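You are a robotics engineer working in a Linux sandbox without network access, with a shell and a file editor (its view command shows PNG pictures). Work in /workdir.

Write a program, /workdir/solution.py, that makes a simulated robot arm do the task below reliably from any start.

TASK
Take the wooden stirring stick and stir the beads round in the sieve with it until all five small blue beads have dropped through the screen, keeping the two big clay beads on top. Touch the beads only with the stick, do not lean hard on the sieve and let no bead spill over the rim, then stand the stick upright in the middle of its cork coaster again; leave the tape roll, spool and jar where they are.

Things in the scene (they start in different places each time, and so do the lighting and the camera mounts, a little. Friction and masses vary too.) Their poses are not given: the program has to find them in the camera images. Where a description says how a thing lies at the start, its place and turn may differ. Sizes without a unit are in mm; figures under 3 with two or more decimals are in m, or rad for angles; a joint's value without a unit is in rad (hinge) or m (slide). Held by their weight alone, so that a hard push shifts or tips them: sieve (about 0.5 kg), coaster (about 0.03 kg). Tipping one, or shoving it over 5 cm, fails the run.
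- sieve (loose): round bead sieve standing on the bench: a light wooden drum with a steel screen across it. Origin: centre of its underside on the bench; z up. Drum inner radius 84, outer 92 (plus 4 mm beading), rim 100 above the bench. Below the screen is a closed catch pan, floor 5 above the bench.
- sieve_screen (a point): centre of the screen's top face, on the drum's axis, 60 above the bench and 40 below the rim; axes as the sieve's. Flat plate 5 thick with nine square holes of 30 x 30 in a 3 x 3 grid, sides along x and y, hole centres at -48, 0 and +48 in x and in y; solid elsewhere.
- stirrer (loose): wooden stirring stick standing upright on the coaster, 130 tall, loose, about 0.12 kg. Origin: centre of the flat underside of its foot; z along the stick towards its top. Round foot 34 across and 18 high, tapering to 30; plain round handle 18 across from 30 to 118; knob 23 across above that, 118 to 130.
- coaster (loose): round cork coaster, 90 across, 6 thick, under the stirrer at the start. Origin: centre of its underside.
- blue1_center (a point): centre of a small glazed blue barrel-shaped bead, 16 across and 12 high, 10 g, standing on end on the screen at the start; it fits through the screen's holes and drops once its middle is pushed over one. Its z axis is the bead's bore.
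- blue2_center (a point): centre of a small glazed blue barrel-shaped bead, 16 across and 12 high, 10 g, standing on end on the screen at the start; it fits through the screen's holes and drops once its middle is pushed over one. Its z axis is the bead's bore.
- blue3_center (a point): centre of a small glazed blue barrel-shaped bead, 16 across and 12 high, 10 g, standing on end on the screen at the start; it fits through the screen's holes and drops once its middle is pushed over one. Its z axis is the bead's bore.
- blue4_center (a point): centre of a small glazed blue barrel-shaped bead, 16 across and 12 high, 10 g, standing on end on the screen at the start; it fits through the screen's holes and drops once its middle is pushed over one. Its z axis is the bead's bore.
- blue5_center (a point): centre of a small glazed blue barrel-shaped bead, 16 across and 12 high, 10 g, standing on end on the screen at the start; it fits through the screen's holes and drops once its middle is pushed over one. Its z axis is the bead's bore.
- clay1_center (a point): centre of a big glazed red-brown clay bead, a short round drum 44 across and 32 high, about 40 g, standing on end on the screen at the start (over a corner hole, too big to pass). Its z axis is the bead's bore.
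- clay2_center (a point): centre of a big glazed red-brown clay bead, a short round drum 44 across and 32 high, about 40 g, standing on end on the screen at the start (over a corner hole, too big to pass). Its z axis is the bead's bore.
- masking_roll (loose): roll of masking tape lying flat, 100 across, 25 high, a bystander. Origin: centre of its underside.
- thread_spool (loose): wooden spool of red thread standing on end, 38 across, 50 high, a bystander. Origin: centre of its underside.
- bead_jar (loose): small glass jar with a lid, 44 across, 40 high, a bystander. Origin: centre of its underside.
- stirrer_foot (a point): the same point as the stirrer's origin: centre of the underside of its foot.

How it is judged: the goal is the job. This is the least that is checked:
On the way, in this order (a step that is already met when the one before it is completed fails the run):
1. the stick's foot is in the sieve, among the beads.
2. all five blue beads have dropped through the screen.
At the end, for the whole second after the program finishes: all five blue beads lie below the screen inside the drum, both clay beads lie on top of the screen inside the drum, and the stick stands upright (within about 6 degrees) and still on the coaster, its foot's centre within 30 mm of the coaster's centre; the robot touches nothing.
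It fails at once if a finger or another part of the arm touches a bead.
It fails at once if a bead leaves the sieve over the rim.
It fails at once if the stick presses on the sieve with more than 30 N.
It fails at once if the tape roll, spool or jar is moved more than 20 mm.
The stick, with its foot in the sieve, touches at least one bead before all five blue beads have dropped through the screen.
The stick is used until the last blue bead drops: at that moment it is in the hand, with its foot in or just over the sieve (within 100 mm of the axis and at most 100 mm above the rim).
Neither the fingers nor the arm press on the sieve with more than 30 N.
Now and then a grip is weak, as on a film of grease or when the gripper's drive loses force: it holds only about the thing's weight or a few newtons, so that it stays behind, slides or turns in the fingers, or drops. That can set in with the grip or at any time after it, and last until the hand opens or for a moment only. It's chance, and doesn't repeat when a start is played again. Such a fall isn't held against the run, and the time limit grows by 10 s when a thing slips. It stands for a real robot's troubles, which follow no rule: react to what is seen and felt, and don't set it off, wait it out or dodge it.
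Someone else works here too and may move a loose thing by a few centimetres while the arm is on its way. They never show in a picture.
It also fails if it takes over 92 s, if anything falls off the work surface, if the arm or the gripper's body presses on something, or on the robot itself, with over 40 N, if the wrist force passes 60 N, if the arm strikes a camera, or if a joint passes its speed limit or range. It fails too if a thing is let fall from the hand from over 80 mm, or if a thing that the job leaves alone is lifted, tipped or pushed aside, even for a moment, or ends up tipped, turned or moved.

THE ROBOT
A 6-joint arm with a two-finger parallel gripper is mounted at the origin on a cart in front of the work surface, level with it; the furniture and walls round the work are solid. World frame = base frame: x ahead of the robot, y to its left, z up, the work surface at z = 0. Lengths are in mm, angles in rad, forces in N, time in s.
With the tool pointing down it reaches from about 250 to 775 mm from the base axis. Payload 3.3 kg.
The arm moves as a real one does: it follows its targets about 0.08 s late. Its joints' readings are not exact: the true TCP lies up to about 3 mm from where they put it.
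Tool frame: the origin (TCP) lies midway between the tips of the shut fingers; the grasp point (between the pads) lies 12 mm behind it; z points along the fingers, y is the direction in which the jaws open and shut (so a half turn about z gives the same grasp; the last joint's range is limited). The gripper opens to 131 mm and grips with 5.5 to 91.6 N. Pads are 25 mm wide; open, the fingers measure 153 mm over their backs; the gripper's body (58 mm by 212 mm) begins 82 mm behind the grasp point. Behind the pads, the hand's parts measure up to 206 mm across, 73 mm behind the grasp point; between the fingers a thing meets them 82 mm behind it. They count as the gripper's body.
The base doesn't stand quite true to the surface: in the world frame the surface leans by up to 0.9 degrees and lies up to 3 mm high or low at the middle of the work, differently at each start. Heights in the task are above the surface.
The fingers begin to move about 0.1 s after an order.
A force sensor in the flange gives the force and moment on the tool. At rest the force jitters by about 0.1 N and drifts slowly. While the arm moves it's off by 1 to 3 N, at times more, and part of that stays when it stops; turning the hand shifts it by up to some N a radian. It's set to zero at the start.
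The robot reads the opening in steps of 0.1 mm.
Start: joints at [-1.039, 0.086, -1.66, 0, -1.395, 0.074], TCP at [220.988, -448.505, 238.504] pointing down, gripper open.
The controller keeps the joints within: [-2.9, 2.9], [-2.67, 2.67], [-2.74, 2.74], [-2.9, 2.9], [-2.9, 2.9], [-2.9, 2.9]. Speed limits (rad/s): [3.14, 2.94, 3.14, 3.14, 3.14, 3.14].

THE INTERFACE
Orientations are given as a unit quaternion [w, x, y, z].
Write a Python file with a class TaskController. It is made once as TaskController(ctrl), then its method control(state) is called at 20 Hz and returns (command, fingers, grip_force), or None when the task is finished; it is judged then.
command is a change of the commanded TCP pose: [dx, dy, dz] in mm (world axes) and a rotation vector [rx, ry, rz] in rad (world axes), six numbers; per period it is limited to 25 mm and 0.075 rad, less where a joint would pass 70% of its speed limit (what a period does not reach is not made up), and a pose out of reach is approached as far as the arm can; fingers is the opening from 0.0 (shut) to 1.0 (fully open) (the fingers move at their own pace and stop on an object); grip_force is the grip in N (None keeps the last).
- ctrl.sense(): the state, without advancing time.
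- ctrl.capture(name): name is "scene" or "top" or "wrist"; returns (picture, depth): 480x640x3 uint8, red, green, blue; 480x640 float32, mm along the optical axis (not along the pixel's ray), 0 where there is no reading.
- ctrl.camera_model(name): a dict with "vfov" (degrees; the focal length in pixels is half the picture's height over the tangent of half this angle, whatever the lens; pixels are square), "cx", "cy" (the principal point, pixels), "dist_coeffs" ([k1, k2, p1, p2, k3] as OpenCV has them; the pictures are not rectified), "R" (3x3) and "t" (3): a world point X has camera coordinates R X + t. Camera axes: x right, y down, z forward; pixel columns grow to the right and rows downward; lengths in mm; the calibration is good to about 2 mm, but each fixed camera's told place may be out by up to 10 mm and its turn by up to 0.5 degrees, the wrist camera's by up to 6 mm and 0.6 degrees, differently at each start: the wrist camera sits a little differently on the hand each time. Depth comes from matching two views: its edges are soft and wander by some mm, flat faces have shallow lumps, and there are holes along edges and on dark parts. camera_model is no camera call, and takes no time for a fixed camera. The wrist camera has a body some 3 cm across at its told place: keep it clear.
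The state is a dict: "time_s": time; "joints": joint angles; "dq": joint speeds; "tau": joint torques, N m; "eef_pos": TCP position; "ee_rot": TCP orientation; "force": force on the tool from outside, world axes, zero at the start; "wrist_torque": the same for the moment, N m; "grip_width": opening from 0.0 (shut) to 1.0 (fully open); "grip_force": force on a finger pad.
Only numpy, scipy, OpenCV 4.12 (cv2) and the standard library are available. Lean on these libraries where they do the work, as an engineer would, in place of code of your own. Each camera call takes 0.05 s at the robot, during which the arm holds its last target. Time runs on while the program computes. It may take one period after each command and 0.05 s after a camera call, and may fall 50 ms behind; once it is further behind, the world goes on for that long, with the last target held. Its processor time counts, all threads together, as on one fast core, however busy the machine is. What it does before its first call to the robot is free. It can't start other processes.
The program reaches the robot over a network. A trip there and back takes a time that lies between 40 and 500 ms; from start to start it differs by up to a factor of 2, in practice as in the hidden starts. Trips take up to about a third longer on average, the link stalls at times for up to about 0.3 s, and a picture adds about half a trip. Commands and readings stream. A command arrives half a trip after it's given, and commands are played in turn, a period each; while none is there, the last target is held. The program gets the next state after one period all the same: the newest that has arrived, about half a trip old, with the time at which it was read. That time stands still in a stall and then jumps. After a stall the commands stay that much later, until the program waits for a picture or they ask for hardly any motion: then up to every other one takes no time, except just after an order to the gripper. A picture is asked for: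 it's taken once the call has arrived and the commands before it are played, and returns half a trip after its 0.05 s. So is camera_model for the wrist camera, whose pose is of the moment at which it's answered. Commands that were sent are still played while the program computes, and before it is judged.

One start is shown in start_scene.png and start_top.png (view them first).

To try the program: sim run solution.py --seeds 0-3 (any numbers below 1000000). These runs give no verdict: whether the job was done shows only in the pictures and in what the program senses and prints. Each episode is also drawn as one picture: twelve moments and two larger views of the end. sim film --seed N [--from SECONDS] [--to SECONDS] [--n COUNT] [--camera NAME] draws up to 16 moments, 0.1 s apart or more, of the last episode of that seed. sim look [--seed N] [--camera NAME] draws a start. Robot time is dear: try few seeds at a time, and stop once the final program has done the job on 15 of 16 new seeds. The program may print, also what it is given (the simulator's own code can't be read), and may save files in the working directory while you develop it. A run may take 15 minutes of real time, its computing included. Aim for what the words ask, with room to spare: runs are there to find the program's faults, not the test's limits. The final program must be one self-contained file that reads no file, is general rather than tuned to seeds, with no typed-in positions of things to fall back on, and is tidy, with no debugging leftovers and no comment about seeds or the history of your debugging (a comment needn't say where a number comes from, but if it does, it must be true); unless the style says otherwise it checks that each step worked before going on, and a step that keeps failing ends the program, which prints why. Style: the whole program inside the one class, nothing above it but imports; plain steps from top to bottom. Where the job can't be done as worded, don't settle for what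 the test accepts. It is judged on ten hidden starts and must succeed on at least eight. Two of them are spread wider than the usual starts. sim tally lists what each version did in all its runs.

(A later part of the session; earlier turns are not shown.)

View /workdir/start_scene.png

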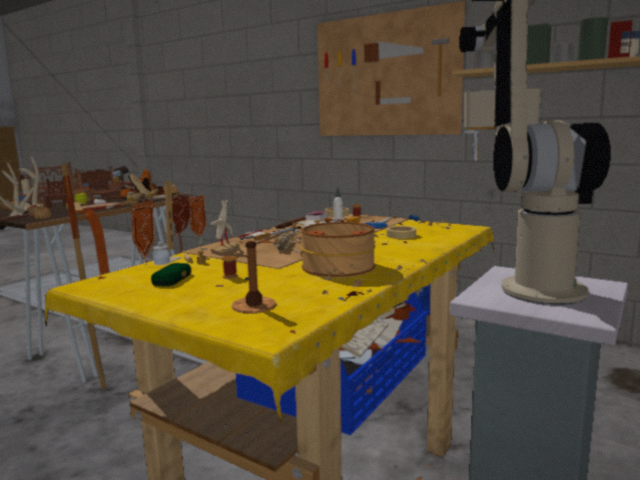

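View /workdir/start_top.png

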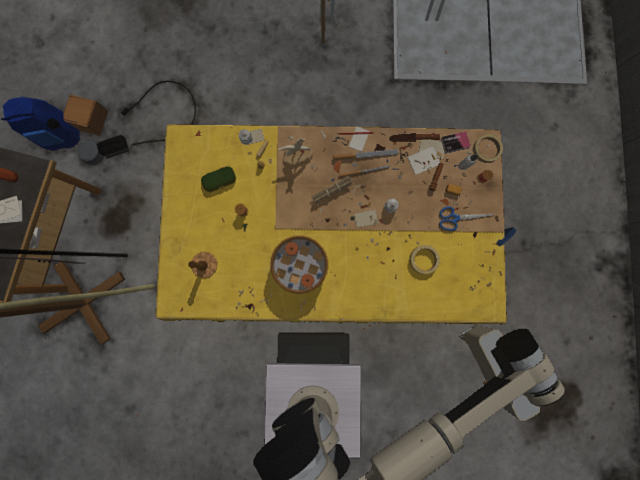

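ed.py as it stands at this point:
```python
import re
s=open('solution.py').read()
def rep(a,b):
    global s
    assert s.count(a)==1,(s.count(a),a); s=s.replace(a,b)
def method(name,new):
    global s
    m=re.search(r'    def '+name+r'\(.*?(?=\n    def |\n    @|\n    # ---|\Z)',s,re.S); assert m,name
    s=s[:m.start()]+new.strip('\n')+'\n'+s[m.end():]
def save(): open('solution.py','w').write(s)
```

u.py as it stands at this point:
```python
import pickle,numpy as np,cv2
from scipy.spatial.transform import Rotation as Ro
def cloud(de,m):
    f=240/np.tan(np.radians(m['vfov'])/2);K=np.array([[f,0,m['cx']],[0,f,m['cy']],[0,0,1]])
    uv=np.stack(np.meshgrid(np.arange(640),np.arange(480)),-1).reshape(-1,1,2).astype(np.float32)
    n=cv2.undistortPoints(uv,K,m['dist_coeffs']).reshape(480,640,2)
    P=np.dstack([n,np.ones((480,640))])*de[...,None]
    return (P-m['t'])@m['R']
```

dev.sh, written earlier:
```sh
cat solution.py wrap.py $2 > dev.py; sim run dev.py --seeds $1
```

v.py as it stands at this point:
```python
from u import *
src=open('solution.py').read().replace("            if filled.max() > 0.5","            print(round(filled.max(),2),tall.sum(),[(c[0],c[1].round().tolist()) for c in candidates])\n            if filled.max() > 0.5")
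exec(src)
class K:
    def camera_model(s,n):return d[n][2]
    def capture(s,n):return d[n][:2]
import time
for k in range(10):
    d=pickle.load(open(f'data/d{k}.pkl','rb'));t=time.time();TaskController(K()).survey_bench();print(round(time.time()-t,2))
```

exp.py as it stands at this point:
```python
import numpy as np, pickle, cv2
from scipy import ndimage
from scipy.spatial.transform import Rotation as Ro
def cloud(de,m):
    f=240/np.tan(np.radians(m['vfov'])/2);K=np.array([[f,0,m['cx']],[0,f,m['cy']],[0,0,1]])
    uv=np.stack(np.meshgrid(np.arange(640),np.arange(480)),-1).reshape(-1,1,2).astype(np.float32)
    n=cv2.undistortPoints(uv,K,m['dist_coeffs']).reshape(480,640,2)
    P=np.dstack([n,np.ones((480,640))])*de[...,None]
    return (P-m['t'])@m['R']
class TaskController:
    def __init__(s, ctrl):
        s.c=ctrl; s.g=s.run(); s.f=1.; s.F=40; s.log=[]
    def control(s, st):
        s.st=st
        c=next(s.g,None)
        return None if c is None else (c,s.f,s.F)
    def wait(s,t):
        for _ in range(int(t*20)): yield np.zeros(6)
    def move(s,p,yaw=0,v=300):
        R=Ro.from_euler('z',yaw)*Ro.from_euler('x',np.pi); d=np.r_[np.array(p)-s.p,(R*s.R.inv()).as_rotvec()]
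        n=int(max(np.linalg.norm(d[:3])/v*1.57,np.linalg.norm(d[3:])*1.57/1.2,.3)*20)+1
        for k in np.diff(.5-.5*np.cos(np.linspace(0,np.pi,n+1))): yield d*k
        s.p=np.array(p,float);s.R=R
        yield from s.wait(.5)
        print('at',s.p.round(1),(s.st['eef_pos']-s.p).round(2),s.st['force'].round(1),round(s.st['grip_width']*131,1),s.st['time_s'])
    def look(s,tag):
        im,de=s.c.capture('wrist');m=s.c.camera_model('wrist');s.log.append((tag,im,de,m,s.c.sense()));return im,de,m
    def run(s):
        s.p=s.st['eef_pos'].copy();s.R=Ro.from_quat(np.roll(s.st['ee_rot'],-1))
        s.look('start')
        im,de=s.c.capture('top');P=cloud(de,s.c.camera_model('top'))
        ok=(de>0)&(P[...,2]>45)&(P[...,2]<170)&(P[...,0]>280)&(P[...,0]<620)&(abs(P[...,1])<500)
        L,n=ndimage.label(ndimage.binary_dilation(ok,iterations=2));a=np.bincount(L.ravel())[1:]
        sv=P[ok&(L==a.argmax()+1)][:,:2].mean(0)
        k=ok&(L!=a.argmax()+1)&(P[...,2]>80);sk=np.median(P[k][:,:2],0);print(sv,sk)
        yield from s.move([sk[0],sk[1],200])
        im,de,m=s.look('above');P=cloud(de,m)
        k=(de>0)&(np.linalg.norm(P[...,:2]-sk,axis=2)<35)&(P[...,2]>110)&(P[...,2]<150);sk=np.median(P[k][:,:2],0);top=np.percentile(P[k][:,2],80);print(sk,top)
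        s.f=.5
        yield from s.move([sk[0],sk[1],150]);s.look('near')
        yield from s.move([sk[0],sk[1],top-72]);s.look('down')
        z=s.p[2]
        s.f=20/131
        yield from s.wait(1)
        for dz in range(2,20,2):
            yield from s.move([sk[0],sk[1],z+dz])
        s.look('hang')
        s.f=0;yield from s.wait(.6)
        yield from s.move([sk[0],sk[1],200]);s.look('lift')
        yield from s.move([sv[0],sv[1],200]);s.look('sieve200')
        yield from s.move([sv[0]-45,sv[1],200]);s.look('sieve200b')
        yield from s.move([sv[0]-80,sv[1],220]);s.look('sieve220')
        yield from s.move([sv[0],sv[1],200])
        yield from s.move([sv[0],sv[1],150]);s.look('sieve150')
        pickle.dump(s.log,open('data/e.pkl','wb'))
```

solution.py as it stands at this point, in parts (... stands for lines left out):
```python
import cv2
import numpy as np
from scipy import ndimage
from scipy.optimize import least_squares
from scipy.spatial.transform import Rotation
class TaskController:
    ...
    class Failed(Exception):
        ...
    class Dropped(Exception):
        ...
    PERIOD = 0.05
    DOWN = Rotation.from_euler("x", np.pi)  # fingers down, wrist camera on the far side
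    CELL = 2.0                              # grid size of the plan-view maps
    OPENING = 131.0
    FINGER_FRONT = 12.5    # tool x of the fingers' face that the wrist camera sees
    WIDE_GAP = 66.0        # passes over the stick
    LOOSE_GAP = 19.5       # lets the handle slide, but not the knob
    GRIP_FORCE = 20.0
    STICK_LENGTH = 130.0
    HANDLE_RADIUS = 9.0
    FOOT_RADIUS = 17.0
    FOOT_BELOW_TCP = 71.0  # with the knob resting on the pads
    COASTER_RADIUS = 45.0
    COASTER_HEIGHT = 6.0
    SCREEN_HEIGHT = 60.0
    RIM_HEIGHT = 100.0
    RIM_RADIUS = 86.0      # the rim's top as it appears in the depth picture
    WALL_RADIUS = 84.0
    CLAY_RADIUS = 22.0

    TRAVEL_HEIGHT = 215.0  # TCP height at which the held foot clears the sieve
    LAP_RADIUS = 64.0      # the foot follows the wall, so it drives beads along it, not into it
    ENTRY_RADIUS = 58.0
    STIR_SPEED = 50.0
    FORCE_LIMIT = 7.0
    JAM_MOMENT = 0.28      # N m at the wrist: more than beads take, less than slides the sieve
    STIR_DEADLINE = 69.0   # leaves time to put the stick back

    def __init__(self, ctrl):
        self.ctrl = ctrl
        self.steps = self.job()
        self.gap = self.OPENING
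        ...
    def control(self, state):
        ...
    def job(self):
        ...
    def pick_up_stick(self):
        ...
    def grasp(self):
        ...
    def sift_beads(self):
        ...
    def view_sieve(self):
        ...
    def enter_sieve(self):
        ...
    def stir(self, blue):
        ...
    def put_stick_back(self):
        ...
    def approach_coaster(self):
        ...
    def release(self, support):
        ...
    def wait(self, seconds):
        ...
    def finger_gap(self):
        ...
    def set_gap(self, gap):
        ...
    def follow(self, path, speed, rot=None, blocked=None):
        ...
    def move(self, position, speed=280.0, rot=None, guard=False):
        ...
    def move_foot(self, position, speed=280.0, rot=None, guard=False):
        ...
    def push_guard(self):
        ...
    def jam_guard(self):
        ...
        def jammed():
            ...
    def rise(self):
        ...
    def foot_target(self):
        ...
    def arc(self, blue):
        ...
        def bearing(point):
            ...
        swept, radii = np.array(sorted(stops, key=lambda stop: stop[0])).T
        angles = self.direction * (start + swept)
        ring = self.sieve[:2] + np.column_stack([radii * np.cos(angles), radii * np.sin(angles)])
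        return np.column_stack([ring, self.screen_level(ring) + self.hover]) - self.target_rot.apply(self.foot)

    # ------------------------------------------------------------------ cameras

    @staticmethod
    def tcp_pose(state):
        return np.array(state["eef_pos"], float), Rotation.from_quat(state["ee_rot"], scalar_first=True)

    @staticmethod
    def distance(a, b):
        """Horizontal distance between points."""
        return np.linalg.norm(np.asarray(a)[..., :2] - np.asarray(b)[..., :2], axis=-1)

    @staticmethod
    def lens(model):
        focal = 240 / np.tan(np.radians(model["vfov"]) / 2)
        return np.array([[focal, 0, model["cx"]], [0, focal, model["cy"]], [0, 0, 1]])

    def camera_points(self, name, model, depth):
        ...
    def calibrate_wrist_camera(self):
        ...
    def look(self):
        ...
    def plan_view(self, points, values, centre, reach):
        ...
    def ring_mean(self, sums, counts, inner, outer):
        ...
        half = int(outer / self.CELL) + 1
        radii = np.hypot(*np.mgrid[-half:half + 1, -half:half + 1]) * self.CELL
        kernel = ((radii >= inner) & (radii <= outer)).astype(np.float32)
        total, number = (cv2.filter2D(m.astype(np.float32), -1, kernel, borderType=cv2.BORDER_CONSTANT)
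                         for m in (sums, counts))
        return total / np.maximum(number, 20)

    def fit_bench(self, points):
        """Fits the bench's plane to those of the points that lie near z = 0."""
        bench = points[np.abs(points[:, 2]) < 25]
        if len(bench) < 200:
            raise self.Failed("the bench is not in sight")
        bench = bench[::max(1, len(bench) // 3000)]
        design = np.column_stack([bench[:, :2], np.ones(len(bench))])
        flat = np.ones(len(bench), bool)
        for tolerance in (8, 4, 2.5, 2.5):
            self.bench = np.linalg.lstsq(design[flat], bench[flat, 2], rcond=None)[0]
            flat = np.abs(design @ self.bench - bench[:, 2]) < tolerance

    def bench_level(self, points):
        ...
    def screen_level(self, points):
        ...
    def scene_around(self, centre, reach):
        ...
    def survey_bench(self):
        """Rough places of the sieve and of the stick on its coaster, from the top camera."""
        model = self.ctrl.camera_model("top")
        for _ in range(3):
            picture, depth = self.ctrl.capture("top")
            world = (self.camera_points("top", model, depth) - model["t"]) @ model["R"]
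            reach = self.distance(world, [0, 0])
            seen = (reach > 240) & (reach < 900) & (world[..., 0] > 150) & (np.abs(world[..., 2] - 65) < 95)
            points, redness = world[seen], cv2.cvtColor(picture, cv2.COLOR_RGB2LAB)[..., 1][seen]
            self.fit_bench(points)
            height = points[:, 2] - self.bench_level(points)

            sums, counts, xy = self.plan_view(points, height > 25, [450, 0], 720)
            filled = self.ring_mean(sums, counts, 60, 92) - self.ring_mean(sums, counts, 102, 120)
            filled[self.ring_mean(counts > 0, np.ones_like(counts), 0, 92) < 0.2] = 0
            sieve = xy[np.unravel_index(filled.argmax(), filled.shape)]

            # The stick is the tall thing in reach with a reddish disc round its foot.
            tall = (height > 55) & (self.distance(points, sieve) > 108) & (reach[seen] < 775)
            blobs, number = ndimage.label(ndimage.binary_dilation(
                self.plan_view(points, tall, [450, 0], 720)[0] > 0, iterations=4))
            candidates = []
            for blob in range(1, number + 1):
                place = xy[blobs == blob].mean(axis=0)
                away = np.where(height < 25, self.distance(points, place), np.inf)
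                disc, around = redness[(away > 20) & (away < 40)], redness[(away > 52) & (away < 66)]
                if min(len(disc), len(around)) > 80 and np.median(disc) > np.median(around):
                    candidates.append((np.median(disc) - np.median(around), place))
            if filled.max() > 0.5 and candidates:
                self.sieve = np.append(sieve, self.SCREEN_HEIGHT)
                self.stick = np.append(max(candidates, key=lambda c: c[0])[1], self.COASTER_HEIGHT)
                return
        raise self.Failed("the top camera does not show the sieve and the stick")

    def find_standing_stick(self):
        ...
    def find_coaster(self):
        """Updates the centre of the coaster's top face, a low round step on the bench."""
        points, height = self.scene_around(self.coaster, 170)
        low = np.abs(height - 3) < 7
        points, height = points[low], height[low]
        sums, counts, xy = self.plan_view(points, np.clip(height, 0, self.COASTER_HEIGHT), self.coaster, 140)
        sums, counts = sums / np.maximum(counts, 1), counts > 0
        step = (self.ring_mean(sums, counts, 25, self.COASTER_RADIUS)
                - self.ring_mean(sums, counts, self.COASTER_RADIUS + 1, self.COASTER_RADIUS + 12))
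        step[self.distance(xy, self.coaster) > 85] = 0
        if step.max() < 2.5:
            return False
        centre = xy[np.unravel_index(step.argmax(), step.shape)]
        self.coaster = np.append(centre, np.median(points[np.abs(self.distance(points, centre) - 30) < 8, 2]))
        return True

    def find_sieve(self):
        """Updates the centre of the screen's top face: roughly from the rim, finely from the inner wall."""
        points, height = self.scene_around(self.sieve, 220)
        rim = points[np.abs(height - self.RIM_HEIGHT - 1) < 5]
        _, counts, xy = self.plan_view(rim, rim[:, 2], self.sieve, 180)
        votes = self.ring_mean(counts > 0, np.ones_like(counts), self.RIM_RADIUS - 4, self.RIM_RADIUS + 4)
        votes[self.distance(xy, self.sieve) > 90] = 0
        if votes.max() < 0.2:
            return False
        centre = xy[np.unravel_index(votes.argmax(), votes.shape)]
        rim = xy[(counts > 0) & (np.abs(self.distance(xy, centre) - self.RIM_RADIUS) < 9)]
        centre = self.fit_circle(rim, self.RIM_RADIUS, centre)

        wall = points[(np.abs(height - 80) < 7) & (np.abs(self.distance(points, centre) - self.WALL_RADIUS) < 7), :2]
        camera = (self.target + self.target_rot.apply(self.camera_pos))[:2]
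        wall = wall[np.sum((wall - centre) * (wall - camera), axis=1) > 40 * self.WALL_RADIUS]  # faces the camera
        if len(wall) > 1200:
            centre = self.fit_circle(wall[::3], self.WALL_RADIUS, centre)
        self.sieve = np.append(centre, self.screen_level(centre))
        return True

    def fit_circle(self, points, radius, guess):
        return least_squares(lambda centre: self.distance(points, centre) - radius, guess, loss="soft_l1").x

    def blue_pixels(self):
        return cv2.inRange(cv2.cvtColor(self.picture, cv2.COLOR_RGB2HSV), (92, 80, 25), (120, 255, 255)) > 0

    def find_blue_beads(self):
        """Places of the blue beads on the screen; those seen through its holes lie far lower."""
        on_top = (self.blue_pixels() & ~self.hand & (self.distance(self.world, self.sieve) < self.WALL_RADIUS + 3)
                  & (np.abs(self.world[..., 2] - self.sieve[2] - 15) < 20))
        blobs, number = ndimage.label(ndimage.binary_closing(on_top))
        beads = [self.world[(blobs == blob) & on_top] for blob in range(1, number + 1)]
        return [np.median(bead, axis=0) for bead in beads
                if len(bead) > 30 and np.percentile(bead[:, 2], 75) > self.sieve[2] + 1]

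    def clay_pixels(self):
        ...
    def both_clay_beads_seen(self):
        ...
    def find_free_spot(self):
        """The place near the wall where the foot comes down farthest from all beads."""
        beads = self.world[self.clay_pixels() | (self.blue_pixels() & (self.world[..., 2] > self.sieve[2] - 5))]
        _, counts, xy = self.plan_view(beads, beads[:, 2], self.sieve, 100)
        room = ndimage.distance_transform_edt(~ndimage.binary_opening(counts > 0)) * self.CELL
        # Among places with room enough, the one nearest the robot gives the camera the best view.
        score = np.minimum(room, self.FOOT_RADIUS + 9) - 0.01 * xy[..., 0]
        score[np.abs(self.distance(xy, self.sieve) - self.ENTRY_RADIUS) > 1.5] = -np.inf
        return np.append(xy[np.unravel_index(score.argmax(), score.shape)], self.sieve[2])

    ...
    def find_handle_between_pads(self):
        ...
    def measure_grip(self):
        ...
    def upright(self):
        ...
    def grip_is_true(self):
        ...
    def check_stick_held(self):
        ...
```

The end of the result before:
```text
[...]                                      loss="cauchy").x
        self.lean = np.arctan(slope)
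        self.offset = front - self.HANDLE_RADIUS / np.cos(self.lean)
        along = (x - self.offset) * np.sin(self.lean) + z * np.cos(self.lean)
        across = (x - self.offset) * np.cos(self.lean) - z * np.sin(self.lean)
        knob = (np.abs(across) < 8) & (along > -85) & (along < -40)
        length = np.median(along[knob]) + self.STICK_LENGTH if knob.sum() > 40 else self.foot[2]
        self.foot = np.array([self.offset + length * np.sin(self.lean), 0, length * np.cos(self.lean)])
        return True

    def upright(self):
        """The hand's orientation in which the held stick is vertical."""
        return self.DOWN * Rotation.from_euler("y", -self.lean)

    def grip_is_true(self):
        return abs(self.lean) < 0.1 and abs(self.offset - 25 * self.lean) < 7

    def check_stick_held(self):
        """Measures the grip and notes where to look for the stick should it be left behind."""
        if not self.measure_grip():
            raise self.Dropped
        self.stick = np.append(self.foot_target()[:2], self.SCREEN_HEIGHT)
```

```bash
cd /workdir; cat > e6.py <<'E'
from ed import *
import ed
a=ed.s.index("            # The stick is the tall thing");b=ed.s.index('        raise self.Failed("the top camera')
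ed.s=ed.s[:a]+'''            # The coaster is a reddish disc on the bench. The thin stick may barely show in the
            # depth picture, so something tall on the disc only adds to its score.
            low = height < 20
            sums, counts, _ = self.plan_view(points[low], redness[low] - np.median(redness), [450, 0], 720)
            score = self.ring_mean(sums, counts, 18, 42) - self.ring_mean(sums, counts, 52, 66)
            score[self.ring_mean(counts > 0, np.ones_like(counts), 18, 42) < 0.15] = 0
            tall = (height > 65) & (self.distance(points, sieve) > 108)
            score += 6 * (ndimage.maximum_filter(self.plan_view(points, tall, [450, 0], 720)[0], 25) > 0)
            score[(self.distance(xy, sieve) < 125) | (self.distance(xy, [0, 0]) > 775)] = 0
            if filled.max() > 0.5 and score.max() > 6:
                self.sieve = np.append(sieve, self.SCREEN_HEIGHT)
                self.stick = np.append(xy[np.unravel_index(score.argmax(), score.shape)], self.COASTER_HEIGHT)
                return
'''+ed.s[b:]
ed.s=ed.s.replace("xy[np.unravel_index(filled.argmax(), filled.shape)]","self.best(xy, filled)").replace("xy[np.unravel_index(score.argmax(), score.shape)]","self.best(xy, score)").replace("xy[np.unravel_index(step.argmax(), step.shape)]","self.best(xy, step)").replace("xy[np.unravel_index(votes.argmax(), votes.shape)]","self.best(xy, votes)")
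rep('''    def fit_bench(''','''    @staticmethod
    def best(xy, score):
        return xy[np.unravel_index(score.argmax(), score.shape)]

    def fit_bench(''')
rep("# N m at the wrist: more than beads take, less than slides the sieve","# N m at the wrist; pushing free beads takes less")
save()
E
python3 e6.py
cat > v.py <<'E'
from u import *
src=open('solution.py').read().replace("            if filled.max() > 0.5","            b=self.best(xy,score);o=np.where(self.distance(xy,b)>70,score,0);print(b,score.max().round(1),'next',self.best(xy,o),o.max().round(1))\n            if filled.max() > 0.5")
exec(src)
class K:
    def camera_model(s,n):return d[n][2]
    def capture(s,n):return d[n][:2]
for k in range(10):
    d=pickle.load(open(f'data/d{k}.pkl','rb'));TaskController(K()).survey_bench()
E
python3 v.py
```

```text
[577. 241.] 15.4 next [ 129. -531.] 6.0
[ 443. -241.] 16.9 next [ 297. -563.] 6.2
[ 435. -309.] 17.5 next [ 145. -719.] 6.0
[ 461. -249.] 17.7 next [ 235. -719.] 6.0
[371. 395.] 29.6 next [647. 103.] 9.5
[457. 277.] 28.5 next [ 349. -289.] 9.6
[465. 305.] 21.8 next [ 651. -267.] 10.2
[369. 265.] 23.0 next [ 321. -483.] 8.4
[569. 197.] 29.9 next [ 321. -477.] 14.0
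[539. 415.] 24.2 next [ 315. -559.] 8.8
```

```bash
cd /workdir; rm -f data/r*.pkl; sim run solution.py --seeds 100-107 > o1.txt; sed 's/peaks (.*)://' o1.txt | grep -v printed
```

```text
seed 100: ran (43.9 s, 0.68 s of it while the program computed)
   {'wrist_N': 3.84, 'joint_speed': 0.28}
    12.8 s: 5 blue beads on the screen
    34.0 s: 0 blue beads on the screen
    42.5 s: the stick stands 2 mm from the coaster's centre
    Done: no blue bead is left on the screen and the stick stands on its coaster.
seed 101: ran (42.85 s, 0.59 s of it while the program computed)
   {'wrist_N': 3.64, 'joint_speed': 0.25}
    12.1 s: 5 blue beads on the screen
    33.3 s: 0 blue beads on the screen
    41.5 s: the stick stands 3 mm from the coaster's centre
    Done: no blue bead is left on the screen and the stick stands on its coaster.
seed 102: ran (40.13 s, 0.84 s of it while the program computed)
   {'wrist_N': 3.36, 'joint_speed': 0.21}
    10.0 s: 5 blue beads on the screen
    31.0 s: 0 blue beads on the screen
    38.8 s: the stick stands 4 mm from the coaster's centre
    Done: no blue bead is left on the screen and the stick stands on its coaster.
seed 103: ran (46.06 s, 0.8 s of it while the program computed)
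   {'wrist_N': 3.73, 'joint_speed': 0.22}
    11.3 s: 4 blue beads on the screen
    19.2 s: met resistance, backing off
    36.6 s: 0 blue beads on the screen
    44.7 s: the stick stands 2 mm from the coaster's centre
    Done: no blue bead is left on the screen and the stick stands on its coaster.
seed 104: ran (40.46 s, 0.68 s of it while the program computed)
   {'wrist_N': 3.26, 'joint_speed': 0.25}
    11.7 s: 5 blue beads on the screen
    30.7 s: 0 blue beads on the screen
    39.1 s: the stick stands 2 mm from the coaster's centre
    Done: no blue bead is left on the screen and the stick stands on its coaster.
seed 105: ran (39.72 s, 0.69 s of it while the program computed)
   {'wrist_N': 3.17, 'joint_speed': 0.2}
    11.0 s: 5 blue beads on the screen
    30.0 s: 0 blue beads on the screen
    38.4 s: the stick stands 3 mm from the coaster's centre
    Done: no blue bead is left on the screen and the stick stands on its coaster.
seed 106: ran (39.45 s, 0.54 s of it while the program computed)
   {'wrist_N': 3.46, 'joint_speed': 0.21}
    10.1 s: 5 blue beads on the screen
    29.9 s: 0 blue beads on the screen
    38.1 s: the stick stands 4 mm from the coaster's centre
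    Done: no blue bead is left on the screen and the stick stands on its coaster.
seed 107: ran (41.48 s, 0.82 s of it while the program computed)
   {'wrist_N': 3.51, 'joint_speed': 0.25}
    10.3 s: 5 blue beads on the screen
    31.4 s: 0 blue beads on the screen
    40.2 s: the stick stands 4 mm from the coaster's centre
    Done: no blue bead is left on the screen and the stick stands on its coaster.
seed 100 drawn, picture: /workdir/pics/film_52_100.png
seed 101 drawn, picture: /workdir/pics/film_52_101.png
seed 102 drawn, picture: /workdir/pics/film_52_102.png
seed 103 drawn, picture: /workdir/pics/film_52_103.png
seed 104 drawn, picture: /workdir/pics/film_52_104.png
seed 105 drawn, picture: /workdir/pics/film_52_105.png
seed 106 drawn, picture: /workdir/pics/film_52_106.png
seed 107 drawn, picture: /workdir/pics/film_52_107.png
8 run
```

```bash
cd /workdir; sim film --seed 103 --from 10.2 --to 11.4 --n 4 --camera wrist; sim film --seed 103 --from 0 --to 11 --n 12 --camera top; ls -t pics | head -2
```

```text
picture: /workdir/pics/part_0_103.png
picture: /workdir/pics/part_1_103.png
part_1_103.png
part_0_103.png
```

View /workdir/pics/part_0_103.png

View /workdir/pics/part_1_103.png

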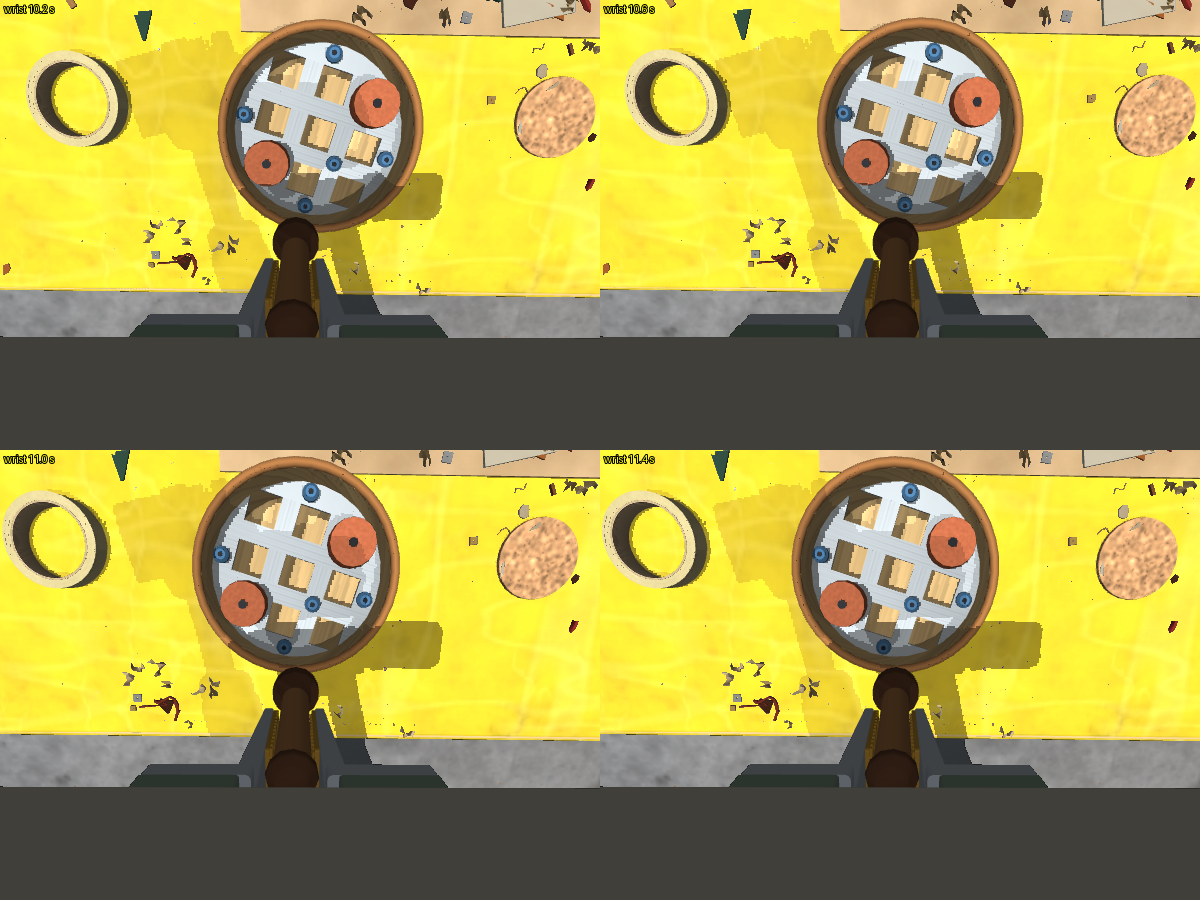

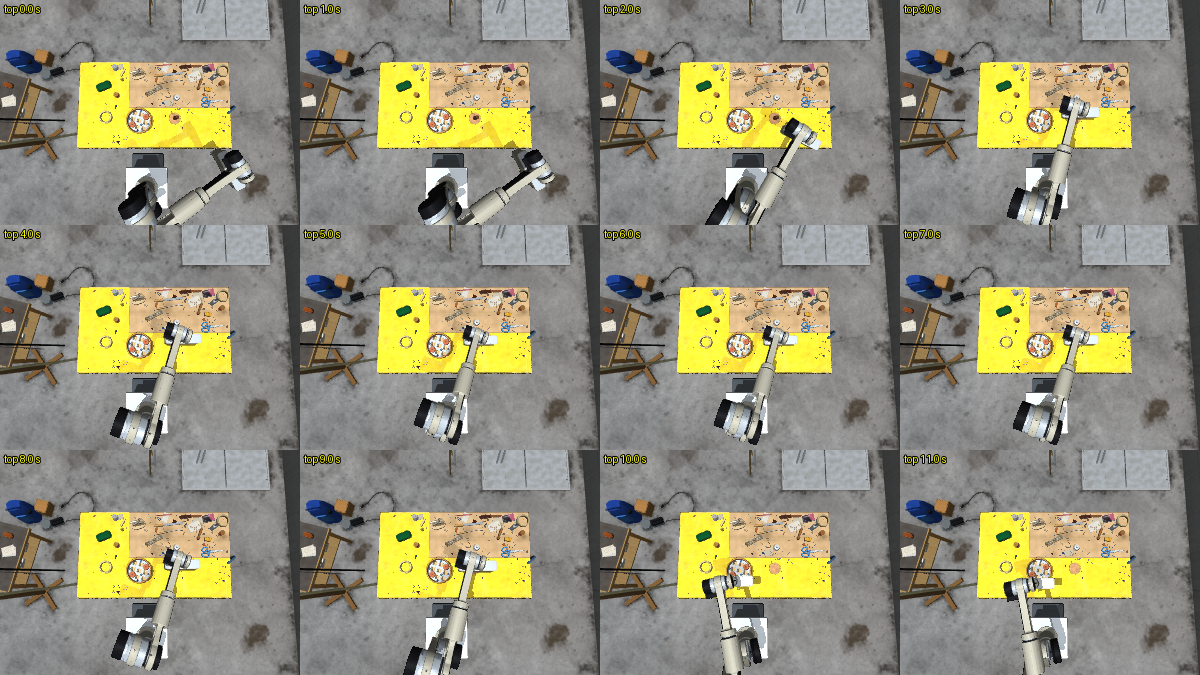

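```bash
cd /workdir; sh dev.sh 103 | grep -A1 -e "sieve \[" | cut -c1-110; cat > v.py <<'E'
from u import *
from solution import TaskController as C
from scipy import ndimage
import sys,glob
c=C(None);np.set_printoptions(suppress=True)
L,T=pickle.load(open('data/r0.pkl','rb'))
for l in L[4:-3]:
    c.picture=l['im'];W=l['w'].astype(float);B,n=ndimage.label(c.blue_pixels());print(l['t'])
    for b in range(1,n+1):
        p=W[B==b]-l['sieve']
        if len(p)>15:print('  ',len(p),np.isfinite(p[:,0]).sum(),np.nanmedian(p,0).round(),np.nanpercentile(p[:,2],[10,50,90]).round(),np.argwhere(B==b).mean(0).round())
l=L[5];h=cv2.applyColorMap(np.clip(np.nan_to_num(l['w'][...,2].astype(float))*2,0,255).astype(np.uint8),cv2.COLORMAP_JET);h[np.isnan(l['w'][...,2])]=0
cv2.imwrite('m.png',cv2.resize(np.hstack([l['im'][:280,180:460,::-1],h[:280,180:460]]),None,fx=3,fy=3,interpolation=0))
E
python3 v.py
```

View /workdir/m.png

```text
      10.3 sieve [499.5  53.3  56.8] foot [ 2.4  0.  70.5] lean 0.009 w 17.5 20 err [ 0.4 -0.2  1. ]
      11.2 sieve [499.9  53.2  56.7] foot [ 1.5  0.  70.6] lean 0.004 w 17.5 20 err [-0.2 -0.5  0.6]
         blue [[72, -13, 9], [19, 72, 11], [-24, -66, 10], [-28, -15, 9]]
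--
      12.8 sieve [500.4  53.6  57.2] foot [ 1.8  0.  70.7] lean 0.005 w 17.5 20 err [-0.6 -0.5 -0.6]
      18.1 sieve [502.3  53.4  57.9] foot [-5.   0.  70.1] lean -0.073 w 17.5 20 err [ 0.4 -0.3  0.1]
         blue [[72, -12, 10], [19, 71, 10]]
      23.0 sieve [500.1  54.6  57.9] foot [ 7.3  0.  70.4] lean 0.065 w 17.5 20 err [-0.3 -0.2  0.7]
         blue []
      28.0 sieve [501.9  53.7  57.8] foot [-3.4  0.  70.1] lean -0.064 w 17.5 20 err [ 0.4 -0.3  0.1]
         blue []
      30.2 sieve [499.8  53.4  56.5] foot [-2.3  0.  70.1] lean -0.049 w 17.5 20 err [0.4 0.4 1.5]
         blue []
10.35
   252 251 [ 72. -13.   9.] [ 5.  9. 11.] [ 44. 362.]
   92 91 [19. 72. 10.] [ 9. 10. 11.] [111. 261.]
   197 196 [-24. -66.   9.] [ 5.  9. 11.] [162. 419.]
   184 184 [-28. -15.   9.] [ 5.  9. 11.] [166. 362.]
   64 62 [-72.  12.  11.] [ 9. 11. 12.] [214. 330.]
11.2417
   262 262 [ 72. -13.   9.] [ 6.  9. 11.] [ 33. 335.]
   114 113 [20. 72. 11.] [ 8. 11. 12.] [100. 235.]
   185 184 [-24. -66.  10.] [ 8. 10. 11.] [152. 395.]
   179 178 [-28. -15.   9.] [ 5.  9. 11.] [157. 337.]
12.7917
   342 340 [ 72. -14.   9.] [ 4.  9. 11.] [ 55. 333.]
   241 241 [19. 71. 10.] [ 5. 10. 11.] [133. 218.]
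   91 91 [-20. -65.   8.] [ 5.  8. 10.] [186. 399.]
   97 97 [-24. -15.   8.] [ 5.  8. 11.] [191. 334.]
   49 47 [-69.  17.  11.] [ 6. 11. 21.] [247. 293.]
18.1083
   314 313 [ 72. -12.  10.] [ 5. 10. 11.] [142. 236.]
   350 349 [19. 71. 10.] [ 7. 10. 11.] [225. 115.]
   28 28 [ 11. -75.  10.] [ 8. 10. 11.] [236. 335.]
23.0083
   22 22 [ 69.  15. -42.] [-48. -42. -36.] [157. 382.]
27.975
   20 16 [-11.  55. -42.] [-49. -42. -17.] [239. 174.]
   191 184 [-71.  18. -45.] [-52. -45. -43.] [306. 225.]
30.2333
```

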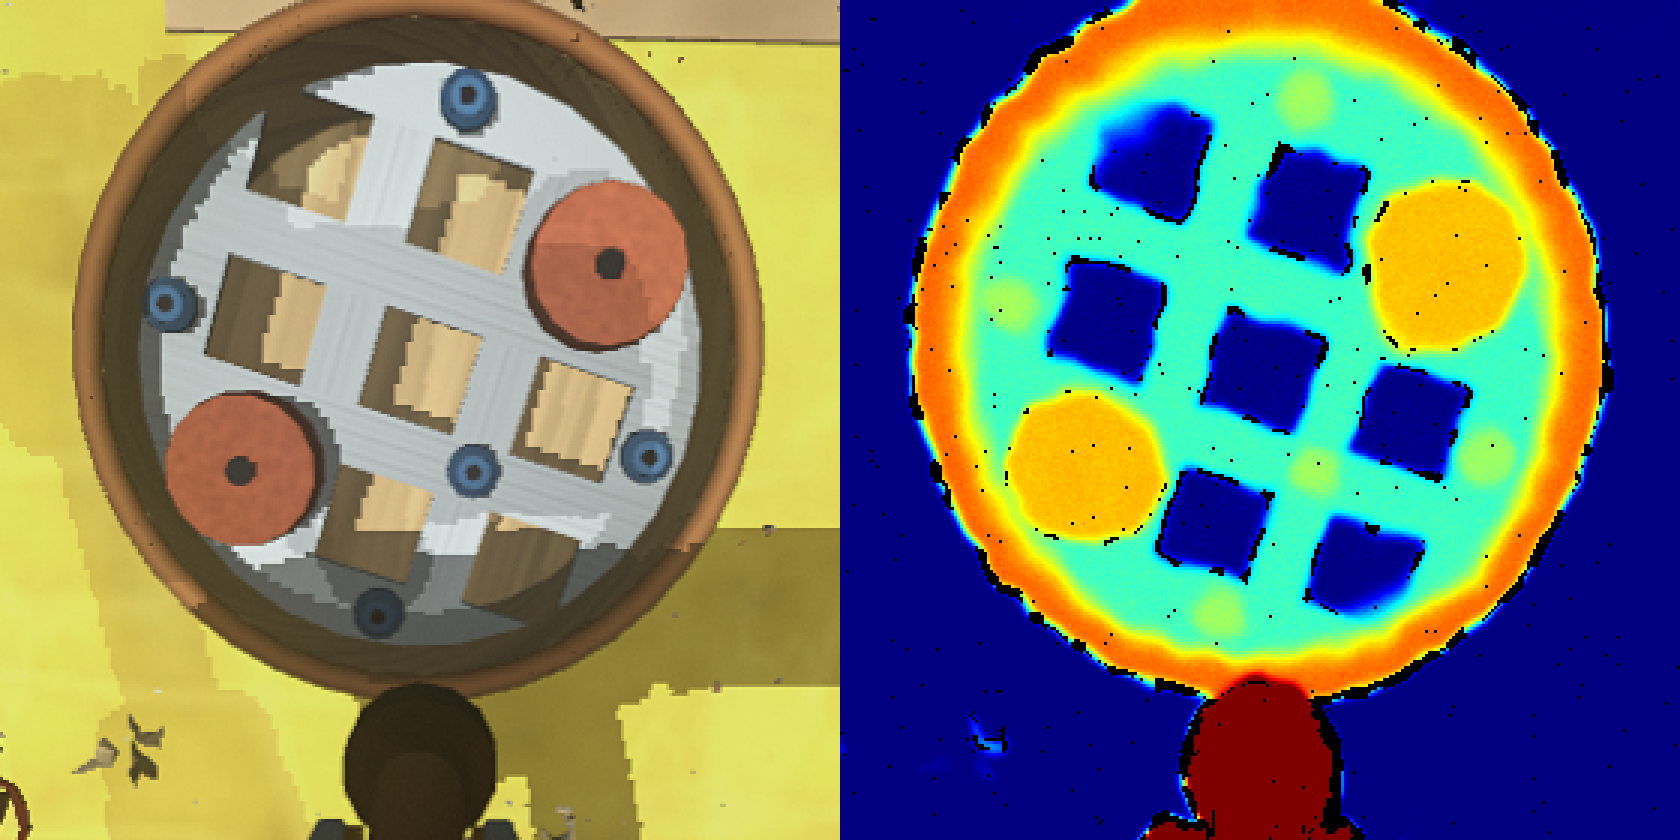

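```bash
cd /workdir; cat > e7.py <<'E'
from ed import *
method('blue_pixels','''
    def blue_pixels(self):
        """Pixels that are bluer than the steel screen, in light or in shadow."""
        red, _, blue = cv2.split(self.picture.astype(np.float32))
        blueness = (blue - red) / (blue + red + 10)
        screen = (self.distance(self.world, self.sieve) < 75) & (np.abs(self.world[..., 2] - self.sieve[2]) < 4)
        return blueness > (np.median(blueness[screen]) if screen.any() else 0) + 0.06
''')
rep("> self.sieve[2] + 1]","> self.sieve[2] + 3]")
save()
E
python3 e7.py; python3 v.py; python3 - <<'E'
from u import *
from solution import TaskController as C
c=C(None);o=[]
L,T=pickle.load(open('data/r0.pkl','rb'))
X=[(l['im'],l['w'].astype(float),l['sieve']) for l in L[5:9]]+[(im,np.where(de[...,None]>0,cloud(de,m),np.nan),np.array([494,-66,56])) for t,im,de,m,st in pickle.load(open('data/e.pkl','rb'))[6:10]]
for im,W,s in X:
    c.picture,c.world,c.sieve=im,W,s;c.hand=W[...,2]>150
    r,_,b=cv2.split(im.astype(float));q=(b-r)/(b+r+10);k=(c.distance(W,s)<75)&(abs(W[...,2]-s[2])<2)
    print(np.percentile(q[k],[5,50,95,99]).round(3),q[203:208,300:312].mean().round(3),len(c.find_blue_beads()))
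    v=im[...,::-1].copy();v[c.blue_pixels()]=(255,0,255);o.append(v[:360,80:560])
cv2.imwrite('m.png',np.vstack([np.hstack(o[:4]),np.hstack(o[4:])]))
E
```

View /workdir/m.png

```text
[-0.004  0.017  0.021  0.023] 0.032 5
[0.006 0.017 0.021 0.023] -0.224 5
[0.01  0.02  0.025 0.027] -0.395 3
[0.    0.02  0.027 0.028] -0.272 0
[0.012 0.018 0.025 0.032] -0.207 4
[0.012 0.017 0.024 0.041] -0.054 5
[0.012 0.017 0.024 0.137] -0.271 5
[0.012 0.018 0.024 0.032] -0.418 4
Traceback (most recent call last):
  File "/workdir/v.py", line 8, in <module>
    c.picture=l['im'];W=l['w'].astype(float);B,n=ndimage.label(c.blue_pixels());print(l['t'])
                                                               ~~~~~~~~~~~~~^^
  File "/workdir/solution.py", line 530, in blue_pixels
    screen = (self.distance(self.world, self.sieve) < 75) & (np.abs(self.world[..., 2] - self.sieve[2]) < 4)
                            ^^^^^^^^^^
AttributeError: 'TaskController' object has no attribute 'world'
```

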